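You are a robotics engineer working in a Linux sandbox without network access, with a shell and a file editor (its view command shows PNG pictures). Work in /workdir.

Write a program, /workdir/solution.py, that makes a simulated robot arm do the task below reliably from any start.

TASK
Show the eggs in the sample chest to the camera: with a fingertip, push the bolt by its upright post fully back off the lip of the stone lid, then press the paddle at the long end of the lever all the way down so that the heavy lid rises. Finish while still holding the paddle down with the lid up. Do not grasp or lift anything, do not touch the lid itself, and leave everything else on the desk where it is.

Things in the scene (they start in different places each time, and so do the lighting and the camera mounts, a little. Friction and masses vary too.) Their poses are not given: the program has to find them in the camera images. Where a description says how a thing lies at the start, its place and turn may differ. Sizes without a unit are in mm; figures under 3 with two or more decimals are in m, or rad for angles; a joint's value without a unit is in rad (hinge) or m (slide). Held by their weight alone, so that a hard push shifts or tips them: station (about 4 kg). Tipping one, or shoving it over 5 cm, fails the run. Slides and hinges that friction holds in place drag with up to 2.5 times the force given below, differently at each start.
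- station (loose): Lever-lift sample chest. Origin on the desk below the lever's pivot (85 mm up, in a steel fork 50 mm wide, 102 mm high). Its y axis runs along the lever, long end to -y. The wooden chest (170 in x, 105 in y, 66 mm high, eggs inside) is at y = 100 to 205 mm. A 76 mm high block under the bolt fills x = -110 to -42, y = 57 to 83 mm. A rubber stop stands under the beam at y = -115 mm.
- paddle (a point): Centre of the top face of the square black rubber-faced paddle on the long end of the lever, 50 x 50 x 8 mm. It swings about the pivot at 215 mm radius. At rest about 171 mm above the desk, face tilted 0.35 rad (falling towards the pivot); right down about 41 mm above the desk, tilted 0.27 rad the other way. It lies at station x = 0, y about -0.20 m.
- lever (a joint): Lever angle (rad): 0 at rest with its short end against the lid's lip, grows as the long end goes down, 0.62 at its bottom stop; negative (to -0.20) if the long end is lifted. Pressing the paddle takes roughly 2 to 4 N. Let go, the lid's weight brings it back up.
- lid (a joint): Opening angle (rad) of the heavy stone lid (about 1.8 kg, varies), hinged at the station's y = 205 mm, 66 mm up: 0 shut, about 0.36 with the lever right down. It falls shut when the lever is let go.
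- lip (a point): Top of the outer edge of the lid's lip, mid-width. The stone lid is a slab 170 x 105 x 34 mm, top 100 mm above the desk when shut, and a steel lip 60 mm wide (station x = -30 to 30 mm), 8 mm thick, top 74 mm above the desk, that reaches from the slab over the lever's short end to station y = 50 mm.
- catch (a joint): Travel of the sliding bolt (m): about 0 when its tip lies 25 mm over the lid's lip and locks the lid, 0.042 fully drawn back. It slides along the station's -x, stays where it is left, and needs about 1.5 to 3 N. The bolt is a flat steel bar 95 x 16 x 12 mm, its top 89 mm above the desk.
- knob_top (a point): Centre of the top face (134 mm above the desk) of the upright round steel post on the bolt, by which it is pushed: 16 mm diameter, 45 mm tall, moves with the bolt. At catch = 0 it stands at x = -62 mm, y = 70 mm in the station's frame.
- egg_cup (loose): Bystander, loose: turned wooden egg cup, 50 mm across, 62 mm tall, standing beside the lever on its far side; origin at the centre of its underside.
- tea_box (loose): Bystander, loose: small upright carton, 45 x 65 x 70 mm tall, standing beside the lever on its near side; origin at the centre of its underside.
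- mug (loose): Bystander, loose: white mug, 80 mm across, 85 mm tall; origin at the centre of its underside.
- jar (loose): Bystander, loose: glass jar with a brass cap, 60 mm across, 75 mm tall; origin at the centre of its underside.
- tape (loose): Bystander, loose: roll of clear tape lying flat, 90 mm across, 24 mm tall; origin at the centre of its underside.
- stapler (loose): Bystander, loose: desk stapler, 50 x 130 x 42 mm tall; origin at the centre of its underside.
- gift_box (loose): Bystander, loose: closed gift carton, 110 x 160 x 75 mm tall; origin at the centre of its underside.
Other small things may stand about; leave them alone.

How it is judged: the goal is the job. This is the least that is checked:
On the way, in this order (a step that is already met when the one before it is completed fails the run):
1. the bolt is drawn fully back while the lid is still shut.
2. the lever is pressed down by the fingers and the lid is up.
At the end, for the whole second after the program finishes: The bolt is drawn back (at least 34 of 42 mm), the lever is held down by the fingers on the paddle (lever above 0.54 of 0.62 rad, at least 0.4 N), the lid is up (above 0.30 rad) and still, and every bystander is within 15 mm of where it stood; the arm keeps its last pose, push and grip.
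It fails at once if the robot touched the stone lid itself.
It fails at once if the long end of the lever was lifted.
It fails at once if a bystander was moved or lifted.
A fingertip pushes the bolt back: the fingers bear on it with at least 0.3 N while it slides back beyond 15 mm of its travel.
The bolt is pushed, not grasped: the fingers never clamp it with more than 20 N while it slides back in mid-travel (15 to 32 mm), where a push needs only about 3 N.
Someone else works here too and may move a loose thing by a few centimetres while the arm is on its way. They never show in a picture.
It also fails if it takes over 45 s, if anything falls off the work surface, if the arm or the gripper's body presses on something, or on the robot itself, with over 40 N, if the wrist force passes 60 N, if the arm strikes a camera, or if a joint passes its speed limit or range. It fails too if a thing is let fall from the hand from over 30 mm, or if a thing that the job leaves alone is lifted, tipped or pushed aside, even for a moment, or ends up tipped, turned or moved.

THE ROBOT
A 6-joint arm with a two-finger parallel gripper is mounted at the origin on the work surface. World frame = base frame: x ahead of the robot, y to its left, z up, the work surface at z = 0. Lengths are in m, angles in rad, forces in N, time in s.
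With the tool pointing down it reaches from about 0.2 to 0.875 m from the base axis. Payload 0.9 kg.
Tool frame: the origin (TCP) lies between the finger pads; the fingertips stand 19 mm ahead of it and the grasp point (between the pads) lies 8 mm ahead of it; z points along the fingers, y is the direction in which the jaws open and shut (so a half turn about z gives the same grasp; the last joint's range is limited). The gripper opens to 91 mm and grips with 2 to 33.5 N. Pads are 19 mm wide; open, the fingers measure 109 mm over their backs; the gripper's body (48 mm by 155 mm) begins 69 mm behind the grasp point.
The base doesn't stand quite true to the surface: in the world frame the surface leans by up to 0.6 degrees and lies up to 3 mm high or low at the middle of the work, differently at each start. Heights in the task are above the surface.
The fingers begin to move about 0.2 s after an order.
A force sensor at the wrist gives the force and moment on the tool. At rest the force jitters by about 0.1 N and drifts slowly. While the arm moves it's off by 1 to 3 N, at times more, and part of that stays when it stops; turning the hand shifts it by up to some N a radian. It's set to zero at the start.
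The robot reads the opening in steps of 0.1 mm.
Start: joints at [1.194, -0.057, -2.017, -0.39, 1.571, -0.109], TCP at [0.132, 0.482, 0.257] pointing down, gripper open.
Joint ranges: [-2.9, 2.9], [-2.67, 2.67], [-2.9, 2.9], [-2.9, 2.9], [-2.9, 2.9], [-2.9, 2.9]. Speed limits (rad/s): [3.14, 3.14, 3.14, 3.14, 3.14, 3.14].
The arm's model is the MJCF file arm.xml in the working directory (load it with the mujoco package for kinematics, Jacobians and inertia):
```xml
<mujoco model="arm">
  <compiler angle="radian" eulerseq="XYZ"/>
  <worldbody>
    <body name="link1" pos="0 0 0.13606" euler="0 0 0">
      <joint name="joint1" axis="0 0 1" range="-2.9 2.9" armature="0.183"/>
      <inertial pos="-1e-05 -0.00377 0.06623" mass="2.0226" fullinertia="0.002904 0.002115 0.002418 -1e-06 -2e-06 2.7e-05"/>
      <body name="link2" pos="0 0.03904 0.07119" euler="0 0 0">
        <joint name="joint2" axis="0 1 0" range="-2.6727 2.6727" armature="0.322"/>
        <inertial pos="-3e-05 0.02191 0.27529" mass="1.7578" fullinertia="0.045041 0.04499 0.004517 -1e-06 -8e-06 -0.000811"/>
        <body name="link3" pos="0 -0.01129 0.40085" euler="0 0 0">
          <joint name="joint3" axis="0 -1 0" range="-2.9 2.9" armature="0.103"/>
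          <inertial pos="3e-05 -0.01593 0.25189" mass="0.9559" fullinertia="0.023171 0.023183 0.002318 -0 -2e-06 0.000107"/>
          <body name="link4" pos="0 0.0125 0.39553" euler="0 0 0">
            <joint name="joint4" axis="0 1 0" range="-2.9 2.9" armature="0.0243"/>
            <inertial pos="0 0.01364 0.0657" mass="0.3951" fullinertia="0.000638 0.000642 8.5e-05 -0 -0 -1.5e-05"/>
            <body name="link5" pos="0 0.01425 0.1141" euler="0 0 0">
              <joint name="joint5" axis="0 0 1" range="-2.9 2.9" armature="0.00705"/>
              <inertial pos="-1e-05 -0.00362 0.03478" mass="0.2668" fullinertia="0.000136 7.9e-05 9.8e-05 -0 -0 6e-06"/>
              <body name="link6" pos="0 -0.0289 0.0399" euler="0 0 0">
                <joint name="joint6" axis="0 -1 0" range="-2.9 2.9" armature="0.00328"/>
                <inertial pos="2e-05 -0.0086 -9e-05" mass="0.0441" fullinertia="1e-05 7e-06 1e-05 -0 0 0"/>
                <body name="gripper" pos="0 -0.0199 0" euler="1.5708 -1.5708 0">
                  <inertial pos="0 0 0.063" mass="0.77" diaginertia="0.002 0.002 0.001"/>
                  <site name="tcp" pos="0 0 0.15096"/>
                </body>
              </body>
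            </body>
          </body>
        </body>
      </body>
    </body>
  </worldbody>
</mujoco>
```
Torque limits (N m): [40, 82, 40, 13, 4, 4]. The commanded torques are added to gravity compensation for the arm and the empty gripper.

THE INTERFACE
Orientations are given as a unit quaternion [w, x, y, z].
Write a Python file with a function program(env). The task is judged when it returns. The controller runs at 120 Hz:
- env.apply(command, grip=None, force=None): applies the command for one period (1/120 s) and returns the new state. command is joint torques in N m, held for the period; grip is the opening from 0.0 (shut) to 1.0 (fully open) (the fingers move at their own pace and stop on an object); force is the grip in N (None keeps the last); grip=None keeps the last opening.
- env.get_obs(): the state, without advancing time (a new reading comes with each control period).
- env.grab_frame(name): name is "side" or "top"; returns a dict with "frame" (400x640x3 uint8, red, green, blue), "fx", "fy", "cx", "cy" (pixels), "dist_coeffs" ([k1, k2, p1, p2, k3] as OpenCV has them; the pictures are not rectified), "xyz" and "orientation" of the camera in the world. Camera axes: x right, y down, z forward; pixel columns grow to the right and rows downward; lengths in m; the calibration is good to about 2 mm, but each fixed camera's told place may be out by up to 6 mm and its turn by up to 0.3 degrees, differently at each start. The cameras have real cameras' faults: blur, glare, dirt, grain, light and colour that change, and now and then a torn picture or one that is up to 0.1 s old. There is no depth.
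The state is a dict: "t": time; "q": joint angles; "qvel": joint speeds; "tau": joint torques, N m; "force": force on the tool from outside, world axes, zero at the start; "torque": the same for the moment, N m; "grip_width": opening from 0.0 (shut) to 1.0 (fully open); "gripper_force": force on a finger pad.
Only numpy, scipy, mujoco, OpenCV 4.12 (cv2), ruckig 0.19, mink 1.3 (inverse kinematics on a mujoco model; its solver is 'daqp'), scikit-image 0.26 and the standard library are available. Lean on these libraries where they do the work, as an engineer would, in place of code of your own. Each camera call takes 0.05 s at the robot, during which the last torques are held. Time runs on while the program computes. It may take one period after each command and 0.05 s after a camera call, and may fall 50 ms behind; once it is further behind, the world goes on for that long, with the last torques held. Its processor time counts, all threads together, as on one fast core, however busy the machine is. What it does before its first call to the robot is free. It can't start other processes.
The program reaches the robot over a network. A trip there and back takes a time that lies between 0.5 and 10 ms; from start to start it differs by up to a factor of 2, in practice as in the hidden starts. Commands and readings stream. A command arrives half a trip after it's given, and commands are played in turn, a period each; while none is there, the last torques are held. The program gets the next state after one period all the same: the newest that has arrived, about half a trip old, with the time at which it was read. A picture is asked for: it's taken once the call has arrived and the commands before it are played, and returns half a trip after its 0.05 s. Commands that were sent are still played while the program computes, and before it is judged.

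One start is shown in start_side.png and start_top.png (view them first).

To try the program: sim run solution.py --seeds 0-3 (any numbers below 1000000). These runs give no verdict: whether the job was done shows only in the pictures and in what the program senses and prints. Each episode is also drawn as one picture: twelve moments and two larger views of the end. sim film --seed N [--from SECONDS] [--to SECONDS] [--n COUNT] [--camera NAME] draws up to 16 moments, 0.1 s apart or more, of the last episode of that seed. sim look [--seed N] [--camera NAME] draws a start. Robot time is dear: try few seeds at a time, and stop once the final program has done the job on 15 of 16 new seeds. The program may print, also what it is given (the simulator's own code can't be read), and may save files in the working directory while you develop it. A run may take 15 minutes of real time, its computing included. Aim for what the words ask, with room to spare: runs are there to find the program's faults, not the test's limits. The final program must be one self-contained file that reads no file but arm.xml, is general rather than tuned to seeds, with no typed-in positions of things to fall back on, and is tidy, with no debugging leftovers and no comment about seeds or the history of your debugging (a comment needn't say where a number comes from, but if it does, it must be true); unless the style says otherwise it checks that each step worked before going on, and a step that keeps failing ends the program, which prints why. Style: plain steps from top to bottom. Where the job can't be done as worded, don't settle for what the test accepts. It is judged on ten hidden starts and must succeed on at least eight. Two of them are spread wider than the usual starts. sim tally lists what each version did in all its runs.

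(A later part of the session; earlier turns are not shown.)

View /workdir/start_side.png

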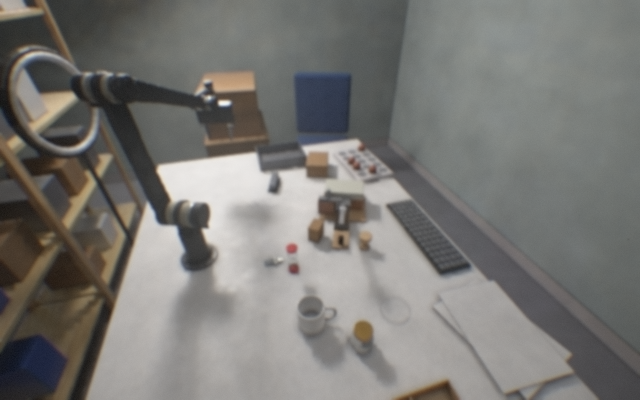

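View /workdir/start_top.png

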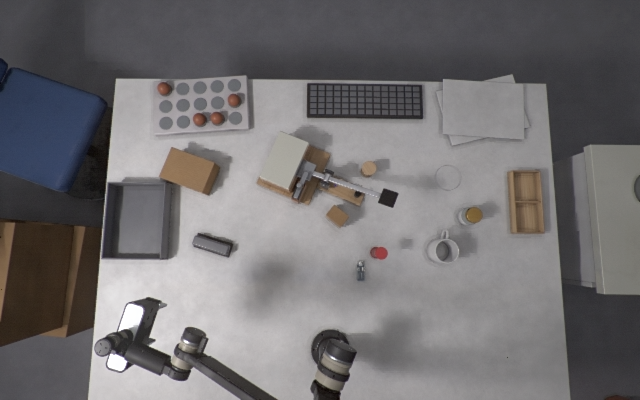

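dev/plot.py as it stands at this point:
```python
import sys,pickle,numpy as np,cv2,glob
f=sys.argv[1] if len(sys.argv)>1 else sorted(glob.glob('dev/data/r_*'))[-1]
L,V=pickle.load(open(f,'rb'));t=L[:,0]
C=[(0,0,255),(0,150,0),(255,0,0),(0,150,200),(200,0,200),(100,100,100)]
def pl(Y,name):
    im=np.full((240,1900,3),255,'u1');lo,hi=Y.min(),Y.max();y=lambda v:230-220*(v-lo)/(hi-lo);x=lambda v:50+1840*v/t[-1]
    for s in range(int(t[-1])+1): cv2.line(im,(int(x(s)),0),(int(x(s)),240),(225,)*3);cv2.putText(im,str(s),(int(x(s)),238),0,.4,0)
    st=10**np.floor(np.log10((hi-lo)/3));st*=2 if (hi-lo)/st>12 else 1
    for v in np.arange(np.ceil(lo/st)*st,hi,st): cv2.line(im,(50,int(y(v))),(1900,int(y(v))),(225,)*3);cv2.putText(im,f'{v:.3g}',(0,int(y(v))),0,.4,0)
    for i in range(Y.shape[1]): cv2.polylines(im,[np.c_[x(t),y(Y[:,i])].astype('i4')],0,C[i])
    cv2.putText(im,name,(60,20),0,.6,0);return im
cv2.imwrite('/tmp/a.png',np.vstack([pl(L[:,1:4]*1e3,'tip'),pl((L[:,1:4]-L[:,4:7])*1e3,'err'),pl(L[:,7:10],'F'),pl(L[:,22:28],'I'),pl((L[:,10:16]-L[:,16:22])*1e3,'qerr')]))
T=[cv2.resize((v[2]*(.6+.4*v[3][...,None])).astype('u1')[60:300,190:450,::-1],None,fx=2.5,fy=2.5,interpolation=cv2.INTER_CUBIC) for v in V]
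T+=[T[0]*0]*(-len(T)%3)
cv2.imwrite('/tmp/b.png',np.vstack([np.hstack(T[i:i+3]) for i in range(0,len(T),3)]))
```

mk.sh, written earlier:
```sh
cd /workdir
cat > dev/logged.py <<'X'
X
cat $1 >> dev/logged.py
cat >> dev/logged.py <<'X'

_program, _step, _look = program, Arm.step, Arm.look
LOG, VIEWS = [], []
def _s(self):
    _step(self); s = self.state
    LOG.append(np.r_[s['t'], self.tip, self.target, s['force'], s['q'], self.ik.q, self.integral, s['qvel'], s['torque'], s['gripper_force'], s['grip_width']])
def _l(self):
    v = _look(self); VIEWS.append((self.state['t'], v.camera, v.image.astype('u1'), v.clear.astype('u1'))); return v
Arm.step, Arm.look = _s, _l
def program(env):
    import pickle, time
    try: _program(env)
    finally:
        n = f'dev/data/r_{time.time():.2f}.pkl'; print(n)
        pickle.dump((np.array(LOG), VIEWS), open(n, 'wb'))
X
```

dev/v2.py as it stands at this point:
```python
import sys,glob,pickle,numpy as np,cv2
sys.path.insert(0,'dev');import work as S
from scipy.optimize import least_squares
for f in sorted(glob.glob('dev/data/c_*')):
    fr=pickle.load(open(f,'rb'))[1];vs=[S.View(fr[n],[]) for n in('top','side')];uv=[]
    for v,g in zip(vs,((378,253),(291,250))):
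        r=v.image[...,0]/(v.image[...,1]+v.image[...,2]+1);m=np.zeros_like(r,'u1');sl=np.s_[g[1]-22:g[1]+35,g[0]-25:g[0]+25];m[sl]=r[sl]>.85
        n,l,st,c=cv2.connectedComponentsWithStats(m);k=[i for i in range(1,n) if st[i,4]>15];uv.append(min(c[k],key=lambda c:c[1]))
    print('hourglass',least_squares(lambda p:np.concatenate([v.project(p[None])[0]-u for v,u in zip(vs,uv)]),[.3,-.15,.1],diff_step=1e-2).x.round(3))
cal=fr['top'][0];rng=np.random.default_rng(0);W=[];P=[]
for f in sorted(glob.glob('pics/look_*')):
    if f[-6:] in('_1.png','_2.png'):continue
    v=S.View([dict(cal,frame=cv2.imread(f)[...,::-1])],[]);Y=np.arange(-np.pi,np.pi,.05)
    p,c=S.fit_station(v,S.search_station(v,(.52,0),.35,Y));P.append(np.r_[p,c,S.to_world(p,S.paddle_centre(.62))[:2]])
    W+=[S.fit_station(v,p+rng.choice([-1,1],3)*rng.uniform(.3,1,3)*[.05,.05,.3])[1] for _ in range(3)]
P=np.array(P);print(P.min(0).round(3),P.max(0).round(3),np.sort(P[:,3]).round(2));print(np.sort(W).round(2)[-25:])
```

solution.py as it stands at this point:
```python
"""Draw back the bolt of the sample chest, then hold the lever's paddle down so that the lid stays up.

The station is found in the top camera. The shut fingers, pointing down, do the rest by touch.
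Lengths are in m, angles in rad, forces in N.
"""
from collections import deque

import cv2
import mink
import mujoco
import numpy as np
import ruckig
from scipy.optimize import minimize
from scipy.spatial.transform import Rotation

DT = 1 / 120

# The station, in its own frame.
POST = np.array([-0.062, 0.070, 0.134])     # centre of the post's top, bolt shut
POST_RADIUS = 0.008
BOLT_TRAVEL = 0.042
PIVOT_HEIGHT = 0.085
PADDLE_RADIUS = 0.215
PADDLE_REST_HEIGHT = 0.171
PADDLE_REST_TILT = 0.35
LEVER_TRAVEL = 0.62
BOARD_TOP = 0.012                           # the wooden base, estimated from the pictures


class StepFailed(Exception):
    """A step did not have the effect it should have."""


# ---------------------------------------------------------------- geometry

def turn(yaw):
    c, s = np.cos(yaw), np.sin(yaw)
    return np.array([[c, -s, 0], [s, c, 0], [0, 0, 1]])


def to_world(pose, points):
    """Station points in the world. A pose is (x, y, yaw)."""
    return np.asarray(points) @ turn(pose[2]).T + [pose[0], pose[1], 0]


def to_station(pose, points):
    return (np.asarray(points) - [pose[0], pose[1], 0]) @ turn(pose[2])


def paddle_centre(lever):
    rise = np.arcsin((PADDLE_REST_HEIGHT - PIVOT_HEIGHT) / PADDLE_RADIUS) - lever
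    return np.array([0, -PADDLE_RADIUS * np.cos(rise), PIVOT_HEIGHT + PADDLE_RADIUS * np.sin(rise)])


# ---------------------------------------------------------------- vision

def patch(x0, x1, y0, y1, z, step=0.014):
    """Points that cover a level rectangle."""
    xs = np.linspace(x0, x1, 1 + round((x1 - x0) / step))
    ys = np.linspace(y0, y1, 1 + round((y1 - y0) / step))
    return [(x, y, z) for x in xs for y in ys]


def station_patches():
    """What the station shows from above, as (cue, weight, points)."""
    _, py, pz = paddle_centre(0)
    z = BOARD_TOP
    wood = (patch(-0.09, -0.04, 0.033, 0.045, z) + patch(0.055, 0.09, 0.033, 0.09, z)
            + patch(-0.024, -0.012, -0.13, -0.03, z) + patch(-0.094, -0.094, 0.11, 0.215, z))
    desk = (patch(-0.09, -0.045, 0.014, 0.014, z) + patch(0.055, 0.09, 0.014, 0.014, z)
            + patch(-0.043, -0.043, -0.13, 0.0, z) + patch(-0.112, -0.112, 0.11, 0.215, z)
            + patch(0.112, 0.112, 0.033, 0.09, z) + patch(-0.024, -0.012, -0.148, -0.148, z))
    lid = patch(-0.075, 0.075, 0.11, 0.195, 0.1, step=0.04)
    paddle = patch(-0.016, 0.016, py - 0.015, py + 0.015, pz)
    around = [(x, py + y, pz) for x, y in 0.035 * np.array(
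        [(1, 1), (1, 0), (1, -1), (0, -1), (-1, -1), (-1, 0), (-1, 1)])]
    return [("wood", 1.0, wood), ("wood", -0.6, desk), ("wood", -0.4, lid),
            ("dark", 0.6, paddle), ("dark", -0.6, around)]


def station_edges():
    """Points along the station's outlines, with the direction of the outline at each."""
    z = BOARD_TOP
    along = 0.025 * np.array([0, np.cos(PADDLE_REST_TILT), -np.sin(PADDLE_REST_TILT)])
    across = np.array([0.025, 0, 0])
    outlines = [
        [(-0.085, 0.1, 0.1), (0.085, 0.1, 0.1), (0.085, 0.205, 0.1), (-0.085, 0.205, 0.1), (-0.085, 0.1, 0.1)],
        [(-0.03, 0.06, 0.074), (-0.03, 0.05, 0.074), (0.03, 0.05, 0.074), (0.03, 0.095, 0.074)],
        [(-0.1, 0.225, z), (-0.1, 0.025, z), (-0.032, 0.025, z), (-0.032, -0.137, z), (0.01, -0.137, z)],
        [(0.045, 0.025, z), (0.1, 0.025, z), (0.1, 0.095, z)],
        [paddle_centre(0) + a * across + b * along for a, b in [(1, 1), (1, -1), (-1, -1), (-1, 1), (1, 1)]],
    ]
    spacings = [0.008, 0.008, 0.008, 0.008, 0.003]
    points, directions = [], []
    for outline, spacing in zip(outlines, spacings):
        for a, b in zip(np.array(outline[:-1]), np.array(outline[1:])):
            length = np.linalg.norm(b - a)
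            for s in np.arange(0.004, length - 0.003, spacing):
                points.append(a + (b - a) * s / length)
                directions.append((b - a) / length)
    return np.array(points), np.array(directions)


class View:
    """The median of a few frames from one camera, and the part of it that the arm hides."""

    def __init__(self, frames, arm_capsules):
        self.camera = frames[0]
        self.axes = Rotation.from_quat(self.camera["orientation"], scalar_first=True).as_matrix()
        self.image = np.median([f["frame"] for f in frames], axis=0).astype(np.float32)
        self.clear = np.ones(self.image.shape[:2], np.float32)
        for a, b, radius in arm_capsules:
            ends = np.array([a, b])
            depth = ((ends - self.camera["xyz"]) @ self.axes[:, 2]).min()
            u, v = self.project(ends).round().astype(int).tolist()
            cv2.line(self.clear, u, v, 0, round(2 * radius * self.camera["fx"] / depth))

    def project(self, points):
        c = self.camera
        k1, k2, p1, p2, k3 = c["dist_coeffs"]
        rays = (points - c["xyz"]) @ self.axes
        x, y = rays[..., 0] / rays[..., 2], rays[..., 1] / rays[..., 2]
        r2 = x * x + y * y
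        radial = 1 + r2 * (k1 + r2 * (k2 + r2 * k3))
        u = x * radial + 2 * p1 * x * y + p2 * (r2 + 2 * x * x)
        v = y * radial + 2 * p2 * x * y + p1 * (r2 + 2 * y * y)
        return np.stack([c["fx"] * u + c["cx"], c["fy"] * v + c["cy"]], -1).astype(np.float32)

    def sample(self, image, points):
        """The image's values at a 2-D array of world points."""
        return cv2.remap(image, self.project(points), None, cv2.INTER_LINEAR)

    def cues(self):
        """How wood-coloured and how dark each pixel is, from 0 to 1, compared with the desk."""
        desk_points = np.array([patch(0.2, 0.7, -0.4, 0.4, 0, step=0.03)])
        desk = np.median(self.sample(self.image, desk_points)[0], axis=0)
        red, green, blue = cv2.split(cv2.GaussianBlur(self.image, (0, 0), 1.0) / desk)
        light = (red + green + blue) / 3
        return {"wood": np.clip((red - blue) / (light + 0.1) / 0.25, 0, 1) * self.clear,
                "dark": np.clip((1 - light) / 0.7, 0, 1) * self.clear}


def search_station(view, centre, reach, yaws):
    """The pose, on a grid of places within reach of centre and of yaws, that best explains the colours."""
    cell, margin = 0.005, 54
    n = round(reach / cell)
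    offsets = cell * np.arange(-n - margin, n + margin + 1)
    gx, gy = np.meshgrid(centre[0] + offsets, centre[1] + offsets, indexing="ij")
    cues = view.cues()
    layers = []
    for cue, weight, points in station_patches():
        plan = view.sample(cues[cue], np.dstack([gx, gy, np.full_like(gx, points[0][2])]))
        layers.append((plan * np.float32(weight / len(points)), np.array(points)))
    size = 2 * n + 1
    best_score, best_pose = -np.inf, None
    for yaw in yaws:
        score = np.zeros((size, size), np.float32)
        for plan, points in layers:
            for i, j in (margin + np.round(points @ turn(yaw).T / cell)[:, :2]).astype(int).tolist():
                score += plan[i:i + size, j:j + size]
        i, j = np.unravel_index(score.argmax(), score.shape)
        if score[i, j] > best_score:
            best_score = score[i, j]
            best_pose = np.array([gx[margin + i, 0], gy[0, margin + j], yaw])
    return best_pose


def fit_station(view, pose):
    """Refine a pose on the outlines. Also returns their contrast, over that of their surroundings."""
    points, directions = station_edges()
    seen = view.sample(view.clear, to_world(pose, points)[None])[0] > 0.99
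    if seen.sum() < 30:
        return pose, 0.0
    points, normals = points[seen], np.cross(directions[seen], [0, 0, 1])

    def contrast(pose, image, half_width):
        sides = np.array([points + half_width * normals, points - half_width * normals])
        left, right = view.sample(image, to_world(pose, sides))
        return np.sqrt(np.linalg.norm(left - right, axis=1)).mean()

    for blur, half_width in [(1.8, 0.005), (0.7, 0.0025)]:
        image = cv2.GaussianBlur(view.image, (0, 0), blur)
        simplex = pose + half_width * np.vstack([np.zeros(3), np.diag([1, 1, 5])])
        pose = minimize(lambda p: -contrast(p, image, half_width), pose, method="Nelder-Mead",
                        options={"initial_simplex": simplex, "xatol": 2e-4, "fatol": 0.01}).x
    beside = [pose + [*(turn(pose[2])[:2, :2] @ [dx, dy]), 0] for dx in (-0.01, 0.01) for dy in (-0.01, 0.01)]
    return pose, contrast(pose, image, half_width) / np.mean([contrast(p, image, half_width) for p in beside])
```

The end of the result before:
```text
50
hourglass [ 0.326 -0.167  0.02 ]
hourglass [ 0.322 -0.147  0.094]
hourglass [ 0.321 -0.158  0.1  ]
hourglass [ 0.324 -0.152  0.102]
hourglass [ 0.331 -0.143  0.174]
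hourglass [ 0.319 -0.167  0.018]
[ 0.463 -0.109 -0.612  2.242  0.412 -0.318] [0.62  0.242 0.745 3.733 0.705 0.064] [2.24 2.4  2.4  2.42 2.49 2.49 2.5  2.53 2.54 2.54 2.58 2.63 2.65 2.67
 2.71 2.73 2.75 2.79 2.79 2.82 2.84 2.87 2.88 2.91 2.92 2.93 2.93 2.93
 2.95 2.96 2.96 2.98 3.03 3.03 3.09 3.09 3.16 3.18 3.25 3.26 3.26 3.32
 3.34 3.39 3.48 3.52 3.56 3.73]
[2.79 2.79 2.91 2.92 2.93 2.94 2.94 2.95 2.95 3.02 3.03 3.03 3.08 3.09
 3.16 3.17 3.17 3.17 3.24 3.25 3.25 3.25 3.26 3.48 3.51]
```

```bash
cd /workdir; python - <<'E'
v=open('dev/work.py').read()
a=v.index('def hand_down');
v=v[:a]+'''def hand_down(pose, point, twist):
    """The hand pointing down over a station point; at twist 0 the jaws open along the lever."""
    x, y, _ = to_world(pose, point)
    yaw = pose[2] + twist
    yaw += np.pi * round((np.arctan2(y, x) - yaw) / np.pi)  # the half turn that suits the last joint
    return turn(yaw) @ np.diag([1.0, -1, -1])


def about_station(pose, rotation_vector):
    """The world rotation that turns by a rotation vector given in the station's axes."""
    return Rotation.from_rotvec(turn(pose[2]) @ rotation_vector).as_matrix()


def hover(arm, pose, point, twist):
    """Go to a point over the station, following it if someone has moved it. Returns its present pose."""
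    goal = to_world(pose, point)
    if np.linalg.norm((goal - arm.target)[:2]) > 0.1:
        arm.rise(TRAVEL_HEIGHT)
        arm.move(np.append(goal[:2], TRAVEL_HEIGHT), 0.35, hand_down(pose, point, twist))
    for _ in range(TRIES):
        arm.move(goal, 0.2, hand_down(pose, point, twist))
        seen = locate_station(arm, pose)
        if np.linalg.norm(to_world(seen, point) - goal) < 0.008:
            return pose
        print("The station has been moved.")
        pose, goal = seen, to_world(seen, point)
    raise StepFailed("the station does not stay in one place")


def feel_post(arm, pose, x, y):
    """From (x, y), touch the post's side, where the bolt cannot give. Returns its y, or None if missed."""
    if arm.move(to_world(pose, [x, y, POST_HEIGHT]), 0.06, until=arm.touching):
        return None
    found = arm.move(to_world(pose, [x, POST[1], POST_HEIGHT]), 0.025, until=arm.touching)
    y = to_station(pose, arm.tip)[1]
    arm.move(to_world(pose, [x, y - 0.008, POST_HEIGHT]), 0.05)
    return y + TIP_HALF_THICKNESS + POST_RADIUS if found else None


def push_post(arm, pose, x, y, travel, drags):
    """Push the post at (x, y) back until it meets its stop, by travel at most.

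    The station itself slides under a few newtons more than the bolt does, so the push ends as soon
    as the force rises above the bolt's drag, whose readings collect in drags. The push slants down,
    so that friction does not lift the station. Returns the fingertip's place at the first contact
    and at the end and whether it met a stop, or None if the post was missed.
    """
    x += POST_RADIUS + TIP_HALF_WIDTH + 0.02
    arm.rise(POST[2] + 0.012)
    arm.move(to_world(pose, [x, y, POST[2] + 0.012]), 0.15)
    start = to_world(pose, [x, y, POST_HEIGHT + 0.002])
    if arm.move(start, 0.06, until=arm.touching):
        return None
    direction = turn(pose[2]) @ [-1, 0, -0.1]
    if not arm.move(start + 0.045 * direction, 0.025, until=arm.touching):
        return None
    first, forces = arm.tip, []

    def at_stop():
        forces.append(arm.touch)
        if np.linalg.norm(arm.tip - first) > 0.003:
            drags.append(arm.touch)
        limit = min(np.median(drags) + 2.0, MAX_PUSH) if len(drags) > 15 else MAX_PUSH
        return min(forces[-3:]) > limit

    stopped = arm.move(first + travel * direction, 0.02, until=at_stop)
    last = arm.tip
    print("push", round(arm.state["t"], 1), to_station(pose, first).round(4), to_station(pose, last).round(4), stopped, np.round(np.percentile(forces, [10, 50, 90, 100]), 1))  # DEV
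    arm.move(last - 0.012 * direction, 0.06)
    return first, last, stopped


def draw_bolt(arm, pose):
    """Push the bolt to its stop. Returns the station's pose, and the camera's error as the post shows it."""
    post_x, drawn, drags = POST[0], 0.0, []
    for miss in (0.0, -0.012, 0.012):
        beside = [post_x + (0 if drawn else miss), POST[1] - 0.036]
        arm.rise(HOVER_HEIGHT)
        pose = hover(arm, pose, [*beside, HOVER_HEIGHT], 0)
        post_y = feel_post(arm, pose, *beside)
        stroke = None
        if post_y is not None:
            stroke = push_post(arm, pose, post_x, post_y, BOLT_TRAVEL - drawn + 0.005, drags)
        if stroke is None:
            print("The post was not where it was expected.")
            continue

        # A new look shows how much of the stroke moved the station and not the bolt.
        first, last, stopped = stroke
        first_x = to_station(pose, first)[0]
        arm.rise(HOVER_HEIGHT)
        pose = locate_station(arm, pose)
        last_x = to_station(pose, last)[0]
        drawn += first_x - last_x
        post_x = last_x - TIP_HALF_WIDTH - POST_RADIUS
        print(f"The bolt has slid {1000 * drawn:.0f} mm" + (" and met its stop." if stopped else "."))

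        # The bolt may start a few millimetres back, so its stop can come early.
        if drawn > (0.030 if stopped else 0.037):
            return pose, np.array([post_x - (POST[0] - BOLT_TRAVEL), post_y - POST[1], 0])
    arm.rise(HOVER_HEIGHT)
    raise StepFailed("the bolt could not be pushed fully back")


def swing_lever(arm, pose, pivot):
    """From the first touch on the paddle, press it to the stop. If that fails, let it back up gently.

    The hand turns with the lever about the pivot, so that the fingertip does not slip.
    """
    first, spoke, hand = arm.tip, arm.target - pivot, arm.target_hand

    def on_arc(angle):
        rotation = about_station(pose, [angle, 0, 0])
        return pivot + rotation @ spoke, rotation @ hand

    past_stop = LEVER_TRAVEL + 0.06
    if arm.follow(lambda s: on_arc(s * past_stop), PADDLE_RADIUS * past_stop, 0.035,
                  until=lambda: arm.touch > 0.8 * HOLD):
        arm.bear(HOLD, 1.0)
    a, b = first - pivot, arm.tip - pivot
    lever = np.arctan2(np.cross(a, b) @ turn(pose[2])[:, 0], a @ b)
    print(f"The lever is at {lever:.2f} rad under {arm.touch:.1f} N.")
    print("paddle", round(arm.state["t"], 1), to_station(pose, first).round(4), to_station(pose, arm.tip).round(4))  # DEV
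    if lever > LEVER_TRAVEL - 0.05 and arm.touch > 0.6 * HOLD:
        return True
    tip, hand_there = on_arc(lever)
    arm.move(tip, 0.035, hand_there)
    arm.follow(lambda s: on_arc(lever - s * (lever + 0.1)), PADDLE_RADIUS * (lever + 0.1), 0.05)
    return False


def press_paddle(arm, pose, offset):
    """Press the paddle all the way down and keep it there."""
    rest = paddle_centre(0) + offset
    for _ in range(TRIES):
        pose = hover(arm, pose, [*rest[:2], TRAVEL_HEIGHT], np.pi / 2)
        lean = about_station(pose, [FINAL_LEAN - LEVER_TRAVEL, 0, 0]) @ about_station(pose, [0, OUTWARD_LEAN, 0])
        arm.move(to_world(pose, rest + [0, 0, 0.025]), 0.15, lean @ hand_down(pose, rest, np.pi / 2))
        if not arm.move(to_world(pose, rest - [0, 0, 0.015]), 0.03, until=arm.touching):
            print("The paddle was not where it was expected.")
        elif swing_lever(arm, pose, to_world(pose, offset + [0, 0, PIVOT_HEIGHT])):
            return
        arm.rise(TRAVEL_HEIGHT)
    raise StepFailed("the lever could not be pressed all the way down")


def program(env):
    arm = Arm(env)
    try:
        pose = locate_station(arm)
        pose, offset = draw_bolt(arm, pose)
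        press_paddle(arm, pose, offset)
    except StepFailed as reason:
        print(f"Gave up: {reason}.")
        return
    print("Done: the bolt is back and the paddle is held down.")
'''
v=v.replace('''FINAL_LEAN = 0.35                           # of the hand, away from the chest: the side camera sees past it
''','''MAX_PUSH = 11.0                             # on the bolt

# How the hand leans when the paddle is down.
FINAL_LEAN = 0.33                           # away from the chest, so that the side camera sees past the wrist
OUTWARD_LEAN = 0.1                          # away from the robot, so that its near end clears small things
''')
open('dev/work.py','w').write(v)
E
cat > dev/v3.py <<'E'
import sys,glob,pickle,numpy as np,cv2
sys.path.insert(0,'dev');import work as S
cal=pickle.load(open(sorted(glob.glob('dev/data/c_*'))[3],'rb'))[1]['top'][0];rng=np.random.default_rng(0);Y=np.arange(-np.pi,np.pi,.05)
W=[];H=[];M=[]
for f in sorted(glob.glob('pics/look_*')):
    if f[-6:] in('_1.png','_2.png'):continue
    fr=[dict(cal,frame=cv2.imread(f)[...,::-1])];v=S.View(fr,[])
    p,c=S.fit_station(v,S.search_station(v,(.52,0),.35,Y))
    for _ in range(3):
        q,cq=S.fit_station(v,p+rng.choice([-1,1],3)*rng.uniform(.3,1,3)*[.05,.05,.3])
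        if np.abs((q-p)*[1,1,.2]).max()>.008:W.append(cq)
    row=[]
    for pt,tw in (([-.062,.034,.16],0),([-.09,.07,.16],0),([0,-.197,.22],np.pi/2)):
        class E:
            def get_obs(s): return dict(t=0,q=s.q,qvel=np.zeros(6),force=np.zeros(3),gripper_force=0)
            def apply(s,*a,**k): return s.get_obs()
            def grab_frame(s,n): return fr[0]
        e=E();e.q=np.array([0,.2,-1.9,-.5,1.57,0]);a=S.Arm(e);off=rng.uniform(-1,1,3)*[.04,.04,.2]
        a.target,a.target_hand=S.to_world(p+off,pt),S.hand_down(p,pt,tw)
        for _ in range(10): e.q=a.solve()
        a.wait=lambda s:0;vv=a.look();vv.image[cv2.erode(1-vv.clear,np.ones((5,5)))>0]=30
        q,cq=S.fit_station(vv,S.search_station(vv,(p+off)[:2],.08,p[2]+off[2]+np.arange(-.4,.41,.04)))
        row+=[cq,1e3*np.linalg.norm(S.to_world(q,pt)-S.to_world(p,pt))]
    H.append(row)
np.set_printoptions(suppress=True,linewidth=200)
print('wrong',np.percentile(W,[50,90,100]).round(2));print(np.percentile(H,[0,5,50,95,100],axis=0).round(2))
E
python dev/v3.py
```

```text
wrong [1.33 1.74 2.12]
[[2.34 0.14 2.33 0.06 1.87 0.14]
 [2.49 0.16 2.57 0.15 1.93 0.41]
 [3.22 0.61 3.19 0.71 2.36 2.02]
 [4.1  1.63 4.   1.98 2.77 8.1 ]
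 [4.42 3.87 4.29 4.48 3.19 8.89]]
```

```bash
cd /workdir; python - <<'E'
v=open('dev/work.py').read()
v=v.replace('''    outlines = [
''','''    beam = [np.array([0, y, PIVOT_HEIGHT - y * np.tan(PADDLE_REST_TILT)]) for y in (-0.02, -0.165)]
    outlines = [
''')
v=v.replace('''        [paddle_centre(0) + a''','''        [end + [-BEAM_HALF_WIDTH, 0, 0] for end in beam],
        [end + [BEAM_HALF_WIDTH, 0, 0] for end in beam],
        [paddle_centre(0) + a''')
v=v.replace("spacings = [0.008, 0.008, 0.008, 0.008, 0.003]","spacings = [0.008] * (len(outlines) - 1) + [0.003]      # the paddle's crisp outline counts for more")
v=v.replace("BOARD_TOP = 0.012                           # the wooden base, estimated from the pictures","BOARD_TOP = 0.012                           # the wooden base and the beam are estimated from pictures\nBEAM_HALF_WIDTH = 0.007")
open('dev/work.py','w').write(v)
E
for w in 0.006 0.007 0.008; do sed "s/^cal=/S.BEAM_HALF_WIDTH=$w;cal=/" dev/v3.py > /tmp/v$w.py; (python /tmp/v$w.py > /tmp/o$w) & done; wait; tail /tmp/o0.00*
```

```text
==> /tmp/o0.006 <==
wrong [1.25 1.63 1.92]
[[2.14 0.11 2.15 0.12 1.79 0.18]
 [2.26 0.16 2.28 0.23 1.81 0.44]
 [2.72 0.7  2.65 0.72 2.1  2.27]
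 [3.47 1.81 3.21 2.06 2.42 7.72]
 [3.6  3.78 3.37 4.11 2.86 8.47]]

==> /tmp/o0.007 <==
wrong [1.26 1.66 1.8 ]
[[2.2  0.07 2.25 0.1  1.81 0.05]
 [2.32 0.21 2.33 0.19 1.87 0.5 ]
 [2.79 0.63 2.74 0.61 2.2  2.03]
 [3.57 1.79 3.33 1.73 2.49 7.12]
 [3.67 3.74 3.47 3.8  2.92 8.16]]

==> /tmp/o0.008 <==
wrong [1.24 1.64 1.87]
[[2.21 0.03 2.26 0.11 1.83 0.11]
 [2.36 0.15 2.34 0.18 1.9  0.44]
 [2.82 0.74 2.76 0.7  2.16 2.08]
 [3.59 1.95 3.35 1.69 2.55 6.85]
 [3.82 3.   3.55 3.71 2.93 8.01]]
```

```bash
cd /workdir; cat > dev/v4.py <<'E'
import sys,glob,pickle,numpy as np
sys.path.insert(0,'dev');import work as S
np.set_printoptions(suppress=True,linewidth=200)
for f in sorted(glob.glob('dev/data/r_*'))[1:]:
    P=[]
    for t,cam,im,cl in pickle.load(open(f,'rb'))[1]:
        v=S.View([dict(cam,frame=im)],[]);v.clear=cl.astype('f4')
        p,c=S.fit_station(v,S.search_station(v,(.52,0),.35,np.arange(-1,1,.05)) if not P else S.search_station(v,P[0][:2],.08,P[0][2]+np.arange(-.4,.41,.04)));P.append(p)
        print(((S.to_world(p,[0,-.2,0])-S.to_world(P[0],[0,-.2,0]))[:2]*1e3).round(1),round(float(c),2),end=' | ')
    print()
E
python dev/v4.py
```

```text
[0. 0.] 2.95 | [ 0.2 -1.2] 3.35 | [-0.  -1.4] 3.09 | [1.4 2.2] 2.33 | 
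[0. 0.] 2.78 | [ 0.2 -0.6] 3.11 | [-0.1 -0.3] 2.92 | [ 1.  -0.3] 2.27 | 
[0. 0.] 2.48 | [-0.2 -0.2] 2.75 | [-0.  -0.5] 2.71 | [2.3 2.4] 2.03 |
```

```bash
cd /workdir; sed -i 's/if contrast > 1.7:/if contrast > 1.6:/' dev/work.py; sh dev/mk.sh dev/work.py; sim run dev/logged.py --seeds 8,11,15,3,4,9
```

```text
seed 8: ran (23.34 s, 0.06 s of it while the program computed)
  peaks (forces smoothed over 0.04 s; joint_speed as a share of its limit): {'wrist_N': 10.83, 'joint_speed': 0.36}
  printed:
    look 0.3 [0.4705 0.2322 0.6025] 2.857032
    look 3.3 [0.4705 0.2315 0.6041] 2.9370155
    push 10.9 [-0.051   0.0751  0.1144] [-0.0861  0.0754  0.1109] True [2.4 2.4 2.4 6. ]
    look 12.2 [0.4724 0.2333 0.5892] 2.7286606
    The bolt has slid 38 mm and met its stop.
    look 15.2 [0.4711 0.233  0.6156] 1.9902533
    The lever is at 0.62 rad under 7.7 N.
    paddle 22.0 [-0.0028 -0.1916  0.171 ] [-0.003  -0.205   0.0404]
    Done: the bolt is back and the paddle is held down.
    dev/data/r_1799218038.09.pkl
seed 11: ran (23.58 s, 0.05 s of it while the program computed)
  peaks (forces smoothed over 0.04 s; joint_speed as a share of its limit): {'wrist_N': 11.06, 'joint_speed': 0.33}
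  printed:
    look 0.3 [ 0.4746 -0.0318 -0.0764] 3.1298404
    look 3.8 [ 0.4744 -0.032  -0.0746] 2.8350024
    push 11.1 [-0.0385  0.0728  0.1157] [-0.0804  0.0728  0.1116] True [1.6 1.6 1.7 5.3]
    look 12.4 [ 0.475  -0.0319 -0.0804] 2.7609377
    The bolt has slid 43 mm and met its stop.
    look 15.4 [ 0.4747 -0.0324 -0.0764] 2.509919
    The lever is at 0.62 rad under 7.8 N.
    paddle 22.3 [ 0.0055 -0.194   0.1694] [ 0.0052 -0.2068  0.0395]
    Done: the bolt is back and the paddle is held down.
    dev/data/r_1799218043.90.pkl
seed 15: ran (23.85 s, 0.07 s of it while the program computed)
  peaks (forces smoothed over 0.04 s; joint_speed as a share of its limit): {'wrist_N': 11.48, 'joint_speed': 0.32}
  printed:
    look 0.3 [ 0.5057 -0.0532 -0.4186] 2.681417
    look 3.9 [ 0.5065 -0.0538 -0.4182] 2.8914654
    push 11.2 [-0.0444  0.0698  0.115 ] [-0.083   0.0689  0.1112] True [2.3 2.4 2.4 5.1]
    look 12.6 [ 0.506  -0.0536 -0.4162] 2.810176
    The bolt has slid 39 mm and met its stop.
    look 15.6 [ 0.5056 -0.0534 -0.4231] 2.3449595
    The lever is at 0.62 rad under 7.8 N.
    paddle 22.5 [ 0.0034 -0.198   0.1665] [ 0.0037 -0.2075  0.0371]
    Done: the bolt is back and the paddle is held down.
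    dev/data/r_1799218042.54.pkl
seed 3: ran (24.29 s, 0.06 s of it while the program computed)
  peaks (forces smoothed over 0.04 s; joint_speed as a share of its limit): {'wrist_N': 10.56, 'joint_speed': 0.39}
  printed:
    look 0.3 [ 0.6102 -0.0486  0.1985] 2.8143587
    look 4.1 [ 0.6095 -0.0488  0.1998] 3.3931942
    push 11.8 [-0.0472  0.0749  0.1147] [-0.0885  0.0751  0.1106] True [2.7 2.8 2.8 5.4]
    look 13.2 [ 0.6103 -0.0487  0.1983] 3.0302227
    The bolt has slid 41 mm and met its stop.
    look 16.1 [ 0.6102 -0.048   0.2099] 2.3390257
    The lever is at 0.62 rad under 7.4 N.
    paddle 23.0 [-0.0022 -0.192   0.1699] [-0.0021 -0.2044  0.0396]
    Done: the bolt is back and the paddle is held down.
    dev/data/r_1799218039.71.pkl
seed 4: ran (23.32 s)
  peaks (forces smoothed over 0.04 s; joint_speed as a share of its limit): {'wrist_N': 11.72, 'joint_speed': 0.7}
  printed:
    look 0.3 [ 0.5142  0.0828 -0.4888] 2.9642646
    look 3.6 [ 0.5151  0.0827 -0.4927] 2.9165647
    push 11.0 [-0.047   0.0742  0.1147] [-0.0835  0.0743  0.1111] True [1.6 1.6 1.6 3.9]
    look 12.4 [ 0.5149  0.0829 -0.4927] 2.9094079
    The bolt has slid 37 mm and met its stop.
    look 15.3 [ 0.514   0.0819 -0.4915] 2.2383547
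    The lever is at 0.62 rad under 8.0 N.
    paddle 22.0 [ 0.0021 -0.1922  0.1749] [ 0.0029 -0.2089  0.0439]
    Done: the bolt is back and the paddle is held down.
    dev/data/r_1799218113.82.pkl
seed 9: ran (24.05 s, 0.12 s of it while the program computed)
  peaks (forces smoothed over 0.04 s; joint_speed as a share of its limit): {'wrist_N': 10.87, 'joint_speed': 0.36}
  printed:
    look 0.3 [0.5934 0.0745 0.1293] 2.7129455
    look 3.9 [0.594  0.0745 0.1294] 2.8279638
    push 11.6 [-0.0545  0.072   0.114 ] [-0.0922  0.0716  0.1105] True [3.4 3.5 3.5 6.4]
    look 12.9 [0.5937 0.0745 0.1275] 2.693722
    The bolt has slid 38 mm and met its stop.
    look 15.9 [0.5933 0.074  0.129 ] 2.0116456
    The lever is at 0.62 rad under 7.6 N.
    paddle 22.8 [-0.0061 -0.1951  0.1701] [-0.0057 -0.2074  0.0407]
    Done: the bolt is back and the paddle is held down.
    dev/data/r_1799218114.00.pkl
seed 3 drawn, picture: /workdir/pics/film_17_3.png
seed 4 drawn, picture: /workdir/pics/film_17_4.png
seed 8 drawn, picture: /workdir/pics/film_17_8.png
seed 9 drawn, picture: /workdir/pics/film_17_9.png
seed 11 drawn, picture: /workdir/pics/film_17_11.png
seed 15 drawn, picture: /workdir/pics/film_17_15.png
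6 run
```

```bash
cd /workdir; python dev/plot.py dev/data/r_1799218113.82.pkl; python - <<'E'
import pickle,numpy as np
np.set_printoptions(suppress=True,linewidth=200,precision=2)
L,V=pickle.load(open('dev/data/r_1799218113.82.pkl','rb'));v=np.abs(L[:,28:34]);i=v.max(1).argmax()
for r in L[i-12:i+10]:print(r[0].round(3),r[28:34],r[10:16])
E
```

View /tmp/a.png

View /workdir/pics/film_17_15.png

```text
13.95 [-0.49 -0.26 -0.24  0.   -0.   -1.73] [ 0.08 -0.1  -2.11 -0.43  1.57  0.11]
13.958 [-0.5  -0.26 -0.23 -0.   -0.   -1.74] [ 0.07 -0.1  -2.11 -0.43  1.57  0.09]
13.967 [-0.5  -0.26 -0.23  0.   -0.   -1.74] [ 0.07 -0.11 -2.11 -0.43  1.57  0.08]
13.975 [-0.5  -0.25 -0.23 -0.   -0.   -1.75] [ 0.07 -0.11 -2.11 -0.43  1.57  0.06]
13.983 [-0.5  -0.25 -0.23  0.   -0.01 -1.75] [ 0.06 -0.11 -2.12 -0.43  1.57  0.04]
13.992 [-0.5  -0.25 -0.22 -0.   -0.   -1.76] [ 0.06 -0.11 -2.12 -0.43  1.57  0.02]
14.0 [-0.5  -0.25 -0.22  0.   -0.   -1.76] [ 0.05 -0.12 -2.12 -0.43  1.57  0.  ]
14.008 [-0.5  -0.24 -0.22  0.   -0.   -1.76] [ 0.05 -0.12 -2.12 -0.43  1.57 -0.01]
14.017 [-0.51 -0.25 -0.22  0.   -0.01 -1.77] [ 0.05 -0.12 -2.12 -0.43  1.57 -0.03]
14.025 [-0.51 -0.24 -0.22  0.   -0.   -1.77] [ 0.04 -0.12 -2.12 -0.43  1.57 -0.05]
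14.033 [-0.51 -0.24 -0.21 -0.   -0.   -1.77] [ 0.04 -0.12 -2.13 -0.43  1.57 -0.07]
14.042 [-0.51 -0.24 -0.21  0.   -0.   -1.77] [ 0.03 -0.13 -2.13 -0.43  1.57 -0.09]
14.05 [-0.51 -0.23 -0.21 -0.   -0.   -1.77] [ 0.03 -0.13 -2.13 -0.43  1.57 -0.1 ]
14.058 [-0.51 -0.23 -0.2   0.   -0.   -1.77] [ 0.02 -0.13 -2.13 -0.43  1.57 -0.12]
14.067 [-0.51 -0.23 -0.2   0.   -0.   -1.77] [ 0.02 -0.13 -2.13 -0.43  1.57 -0.14]
14.075 [-0.52 -0.23 -0.2  -0.   -0.   -1.77] [ 0.02 -0.13 -2.14 -0.43  1.57 -0.16]
14.083 [-0.51 -0.22 -0.2  -0.   -0.   -1.77] [ 0.01 -0.14 -2.14 -0.43  1.57 -0.18]
14.092 [-0.52 -0.22 -0.2  -0.   -0.   -1.76] [ 0.01 -0.14 -2.14 -0.43  1.57 -0.2 ]
14.1 [-0.52 -0.22 -0.19 -0.   -0.   -1.76] [ 0.   -0.14 -2.14 -0.43  1.57 -0.21]
14.108 [-0.52 -0.22 -0.19  0.   -0.   -1.76] [-0.   -0.14 -2.14 -0.43  1.57 -0.23]
14.117 [-0.52 -0.22 -0.19  0.    0.   -1.75] [-0.01 -0.14 -2.14 -0.43  1.57 -0.25]
14.125 [-0.52 -0.21 -0.19  0.   -0.   -1.74] [-0.01 -0.14 -2.15 -0.43  1.57 -0.27]
```

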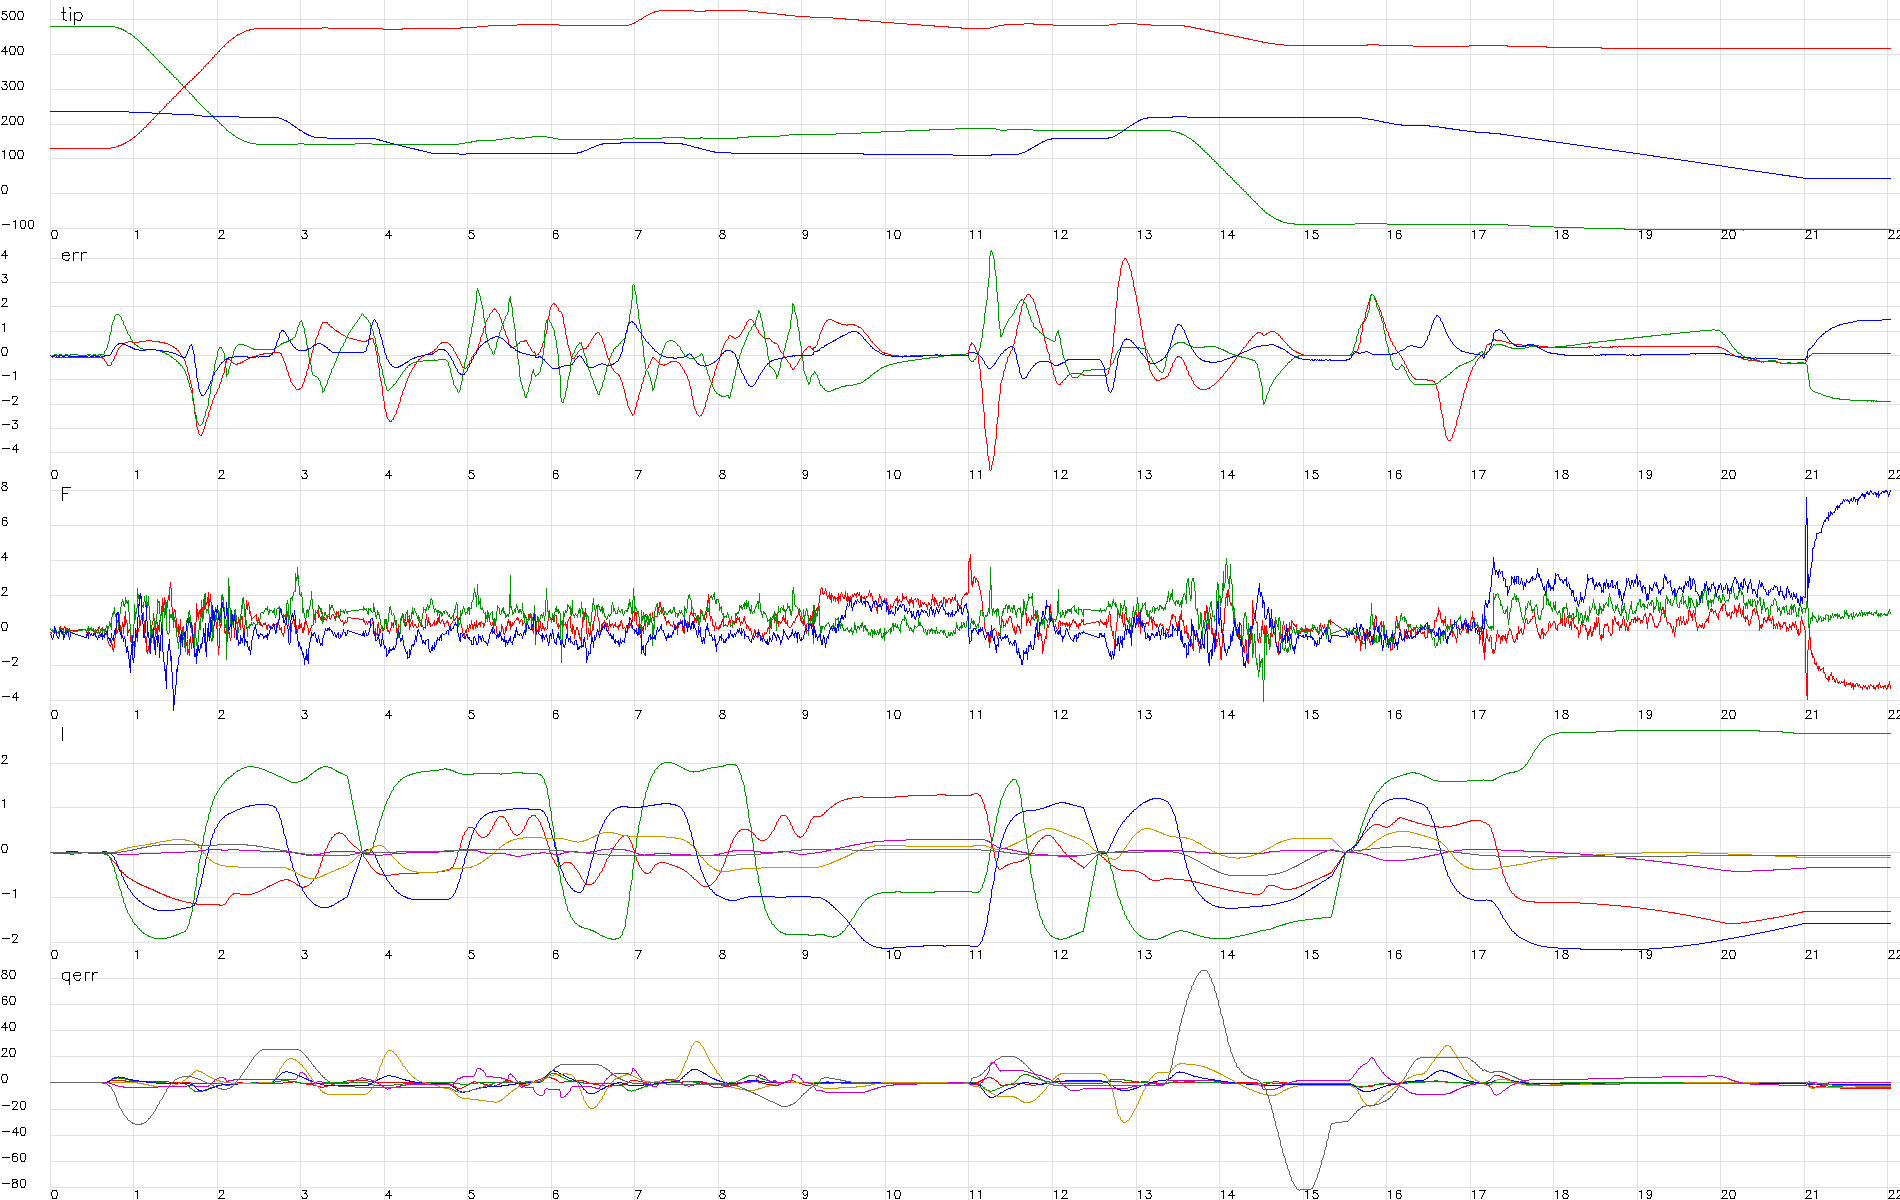

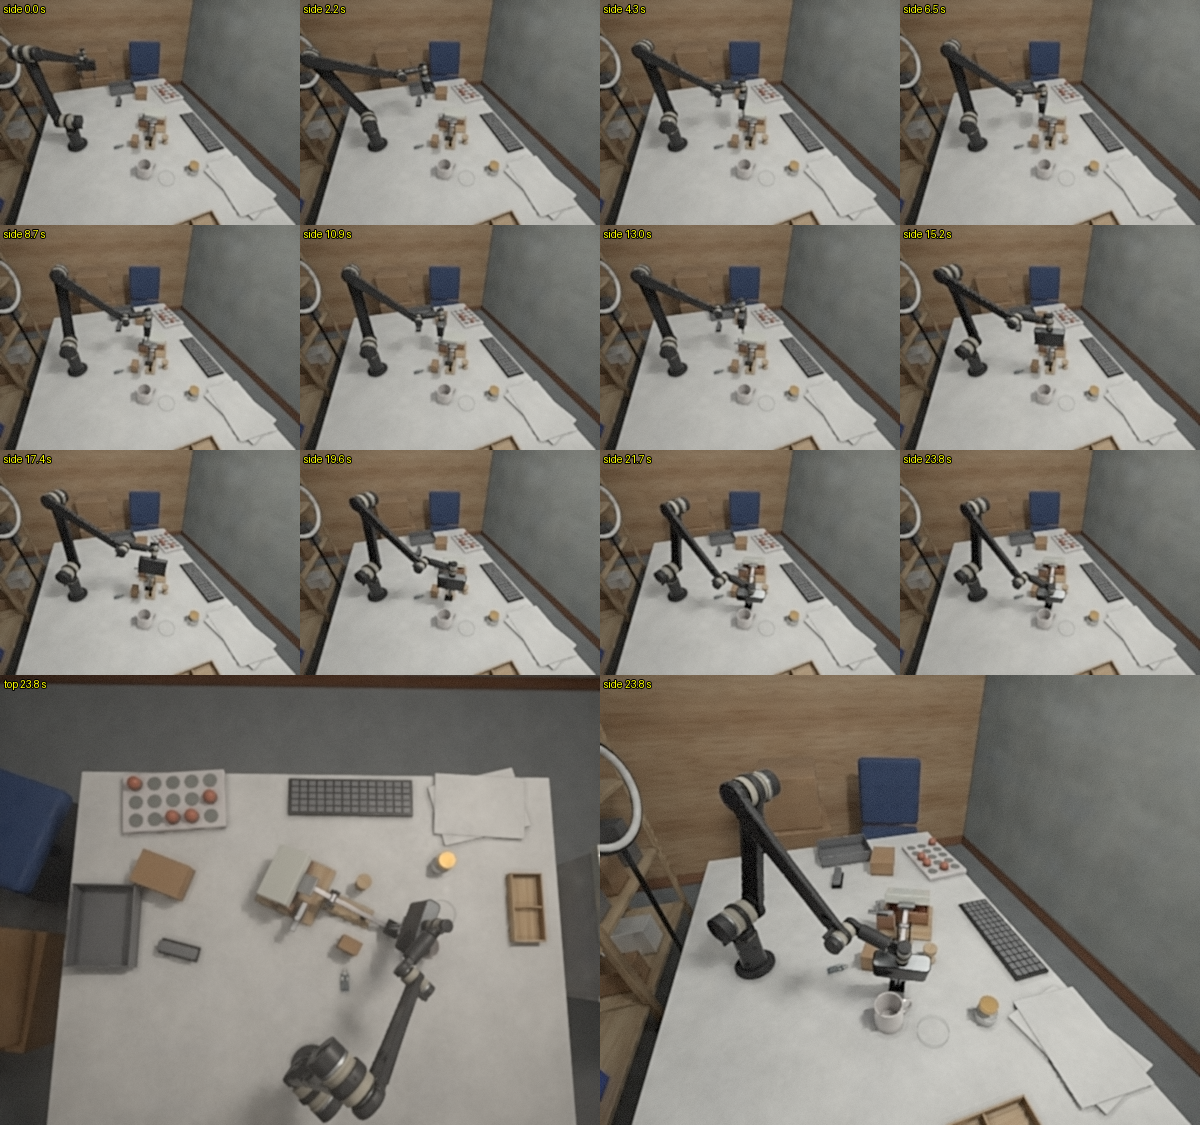

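```bash
cd /workdir; python - <<'E'
import re
v=open('dev/work.py').read()
def R(a,b):
    global v
    assert a in v,a
    v=v.replace(a,b)
R('0.25 * np.linalg.norm(swing)','0.4 * np.linalg.norm(swing)')
R('''def hand_down(pose, point, twist):
    """The hand pointing down over a station point; at twist 0 the jaws open along the lever."""
    x, y, _ = to_world(pose, point)
    yaw = pose[2] + twist
    yaw += np.pi * round((np.arctan2(y, x) - yaw) / np.pi)  # the half turn that suits the last joint
''','''def hand_down(arm, pose, point, twist):
    """The hand pointing down over a station point; at twist 0 the jaws open along the lever.

    Of the two half turns, it takes the one nearer to halfway from the last joint's angle to zero.
    """
    x, y, _ = to_world(pose, point)
    preferred = np.arctan2(y, x) - 0.5 * arm.state["q"][5]
    yaw = pose[2] + twist
    yaw += np.pi * round((preferred - yaw) / np.pi)
''')
v=v.replace('hand_down(pose,','hand_down(arm, pose,')
R('''    post_x, drawn, drags = POST[0], 0.0, []
    for miss in (0.0, -0.012, 0.012):
        beside = [post_x + (0 if drawn else miss), POST[1] - 0.036]
''','''    post_x, drawn, drags = POST[0] - 0.003, 0.0, []         # the bolt may start a few millimetres back
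    for _ in range(TRIES):
        beside = [post_x, POST[1] - 0.036]
''')
R('''
        # The bolt may start a few millimetres back, so its stop can come early.
''','')
R("# a load on the tip reads as half on each pad","# the pad reading is half the load on the tip")
R("# the IK tilts the hand sooner than near a limit","# the IK tilts the hand rather than near a limit")
R('''        """Go straight up, if the tip is below height."""
        self.move(np.append(self.target[:2], max(height, self.target[2])), 0.2)''','''        """Go straight up, if the tip is below height."""
        if self.target[2] < height - 0.001:
            self.move(np.append(self.target[:2], height), 0.2)''')
open('dev/work.py','w').write(v)
open('solution.py','w').write(''.join(l for l in v.splitlines(True) if '# DEV' not in l))
E
sh dev/mk.sh dev/work.py
# A: station seems moved before the hover, and again (unseen) before the paddle
cp dev/logged.py dev/fa.py; cat >> dev/fa.py <<'E'
_loc=locate_station; N=[0]
def locate_station(arm,last=None):
    p=_loc(arm,last);N[0]+=1
    return p+[.03,-.025,.12] if N[0]==1 else p
_pp=press_paddle
def press_paddle(arm,pose,off): return _pp(arm,pose+[-.03,.02,-.1],off)
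E
# B: moved after the hover look (post missed), first push cut short
cp dev/logged.py dev/fb.py; cat >> dev/fb.py <<'E'
_loc=locate_station; N=[0,0]
def locate_station(arm,last=None):
    p=_loc(arm,last);N[0]+=1
    return p+[.035,.02,0] if N[0]<=2 else p
_pu=push_post
def push_post(arm,pose,x,y,travel,drags):
    N[1]+=1
    return _pu(arm,pose,x,y,.02 if N[1]==1 else travel,drags)
E
# C: first press is judged short, so the lid has to be let down again
cp dev/logged.py dev/fc.py; cat >> dev/fc.py <<'E'
_b=Arm.bear; N=[0]
def _bear(self,f,s):
    _b(self,f,s);N[0]+=1
    if N[0]==1: self.touch=0
Arm.bear=_bear
E
sim run dev/fa.py --seeds 5 & sim run dev/fb.py --seeds 6 & sim run dev/fc.py --seeds 7 & wait
```

```text
seed 5: ran (26.57 s, 0.05 s of it while the program computed)
  peaks (forces smoothed over 0.04 s; joint_speed as a share of its limit): {'wrist_N': 11.43, 'joint_speed': 0.25}
  printed:
    look 0.3 [ 0.5213  0.1485 -0.0599] 2.789882
    look 3.5 [ 0.5212  0.1482 -0.0605] 3.0815485
    The station has been moved.
    look 4.6 [ 0.5213  0.1482 -0.0617] 2.883946
    push 11.9 [-0.045   0.0715  0.1152] [-0.0866  0.0714  0.1112] True [1.6 1.7 1.7 4.7]
    look 13.2 [ 0.5212  0.1481 -0.0613] 2.97024
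    The bolt has slid 42 mm and met its stop.
    look 17.0 [ 0.5212  0.1494 -0.0645] 2.2060533
    The station has been moved.
    look 18.1 [ 0.5211  0.1493 -0.0634] 2.151872
    The lever is at 0.62 rad under 7.9 N.
    paddle 25.3 [-1.000e-04 -1.955e-01  1.695e-01] [-1.000e-04 -2.077e-01  3.960e-02]
    Done: the bolt is back and the paddle is held down.
    dev/data/r_1799218279.93.pkl
seed 5 drawn, picture: /workdir/pics/film_19_5.png
1 run
seed 7: ran (37.21 s, 0.05 s of it while the program computed)
  peaks (forces smoothed over 0.04 s; joint_speed as a share of its limit): {'wrist_N': 11.76, 'joint_speed': 0.21}
  printed:
    look 0.3 [ 0.4939  0.1216 -0.1016] 2.7427096
    look 3.7 [ 0.4934  0.1213 -0.0994] 2.8431394
    push 11.1 [-0.0468  0.0733  0.115 ] [-0.0865  0.0732  0.1111] True [3.  3.1 3.1 6.2]
    look 12.5 [ 0.4942  0.1215 -0.1032] 2.8058684
    The bolt has slid 40 mm and met its stop.
    look 16.1 [ 0.4956  0.1219 -0.0871] 2.0285215
    The lever is at 0.62 rad under 0.0 N.
    paddle 23.2 [-0.0003 -0.1937  0.172 ] [-0.0003 -0.207   0.0409]
    look 28.8 [ 0.4955  0.1221 -0.0879] 2.039719
    The lever is at 0.62 rad under 8.0 N.
    paddle 35.9 [-0.0003 -0.1937  0.172 ] [-0.0003 -0.207   0.0409]
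    Done: the bolt is back and the paddle is held down.
    dev/data/r_1799218312.44.pkl
seed 7 drawn, picture: /workdir/pics/film_18_7.png
1 run
seed 6: ran (37.73 s, 0.09 s of it while the program computed)
  peaks (forces smoothed over 0.04 s; joint_speed as a share of its limit): {'wrist_N': 11.24, 'joint_speed': 0.26}
  printed:
    look 0.3 [0.4967 0.1316 0.3967] 2.6392238
    look 3.4 [0.4968 0.1315 0.3962] 2.9543202
    The post was not where it was expected.
    look 8.0 [0.4969 0.1315 0.3963] 2.9651773
    The station has been moved.
    look 9.0 [0.4971 0.1315 0.3959] 2.8597107
    push 15.5 [-0.0458  0.0727  0.1151] [-0.0654  0.0733  0.1134] False [3.1 3.2 3.3 3.3]
    look 16.8 [0.4969 0.1311 0.3983] 2.8370616
    The bolt has slid 19 mm.
    look 17.9 [0.497  0.1315 0.3962] 2.9230409
    push 24.4 [-0.0651  0.0734  0.115 ] [-0.0834  0.0741  0.1138] True [3.1 3.2 3.3 6.9]
    look 25.8 [0.497  0.1313 0.3962] 2.9821975
    The bolt has slid 38 mm and met its stop.
    look 29.4 [0.4969 0.1325 0.3989] 2.1544695
    The lever is at 0.62 rad under 7.6 N.
    paddle 36.4 [ 0.0026 -0.193   0.173 ] [ 0.0031 -0.2069  0.0426]
    Done: the bolt is back and the paddle is held down.
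    dev/data/r_1799218316.53.pkl
seed 6 drawn, picture: /workdir/pics/film_20_6.png
1 run
```

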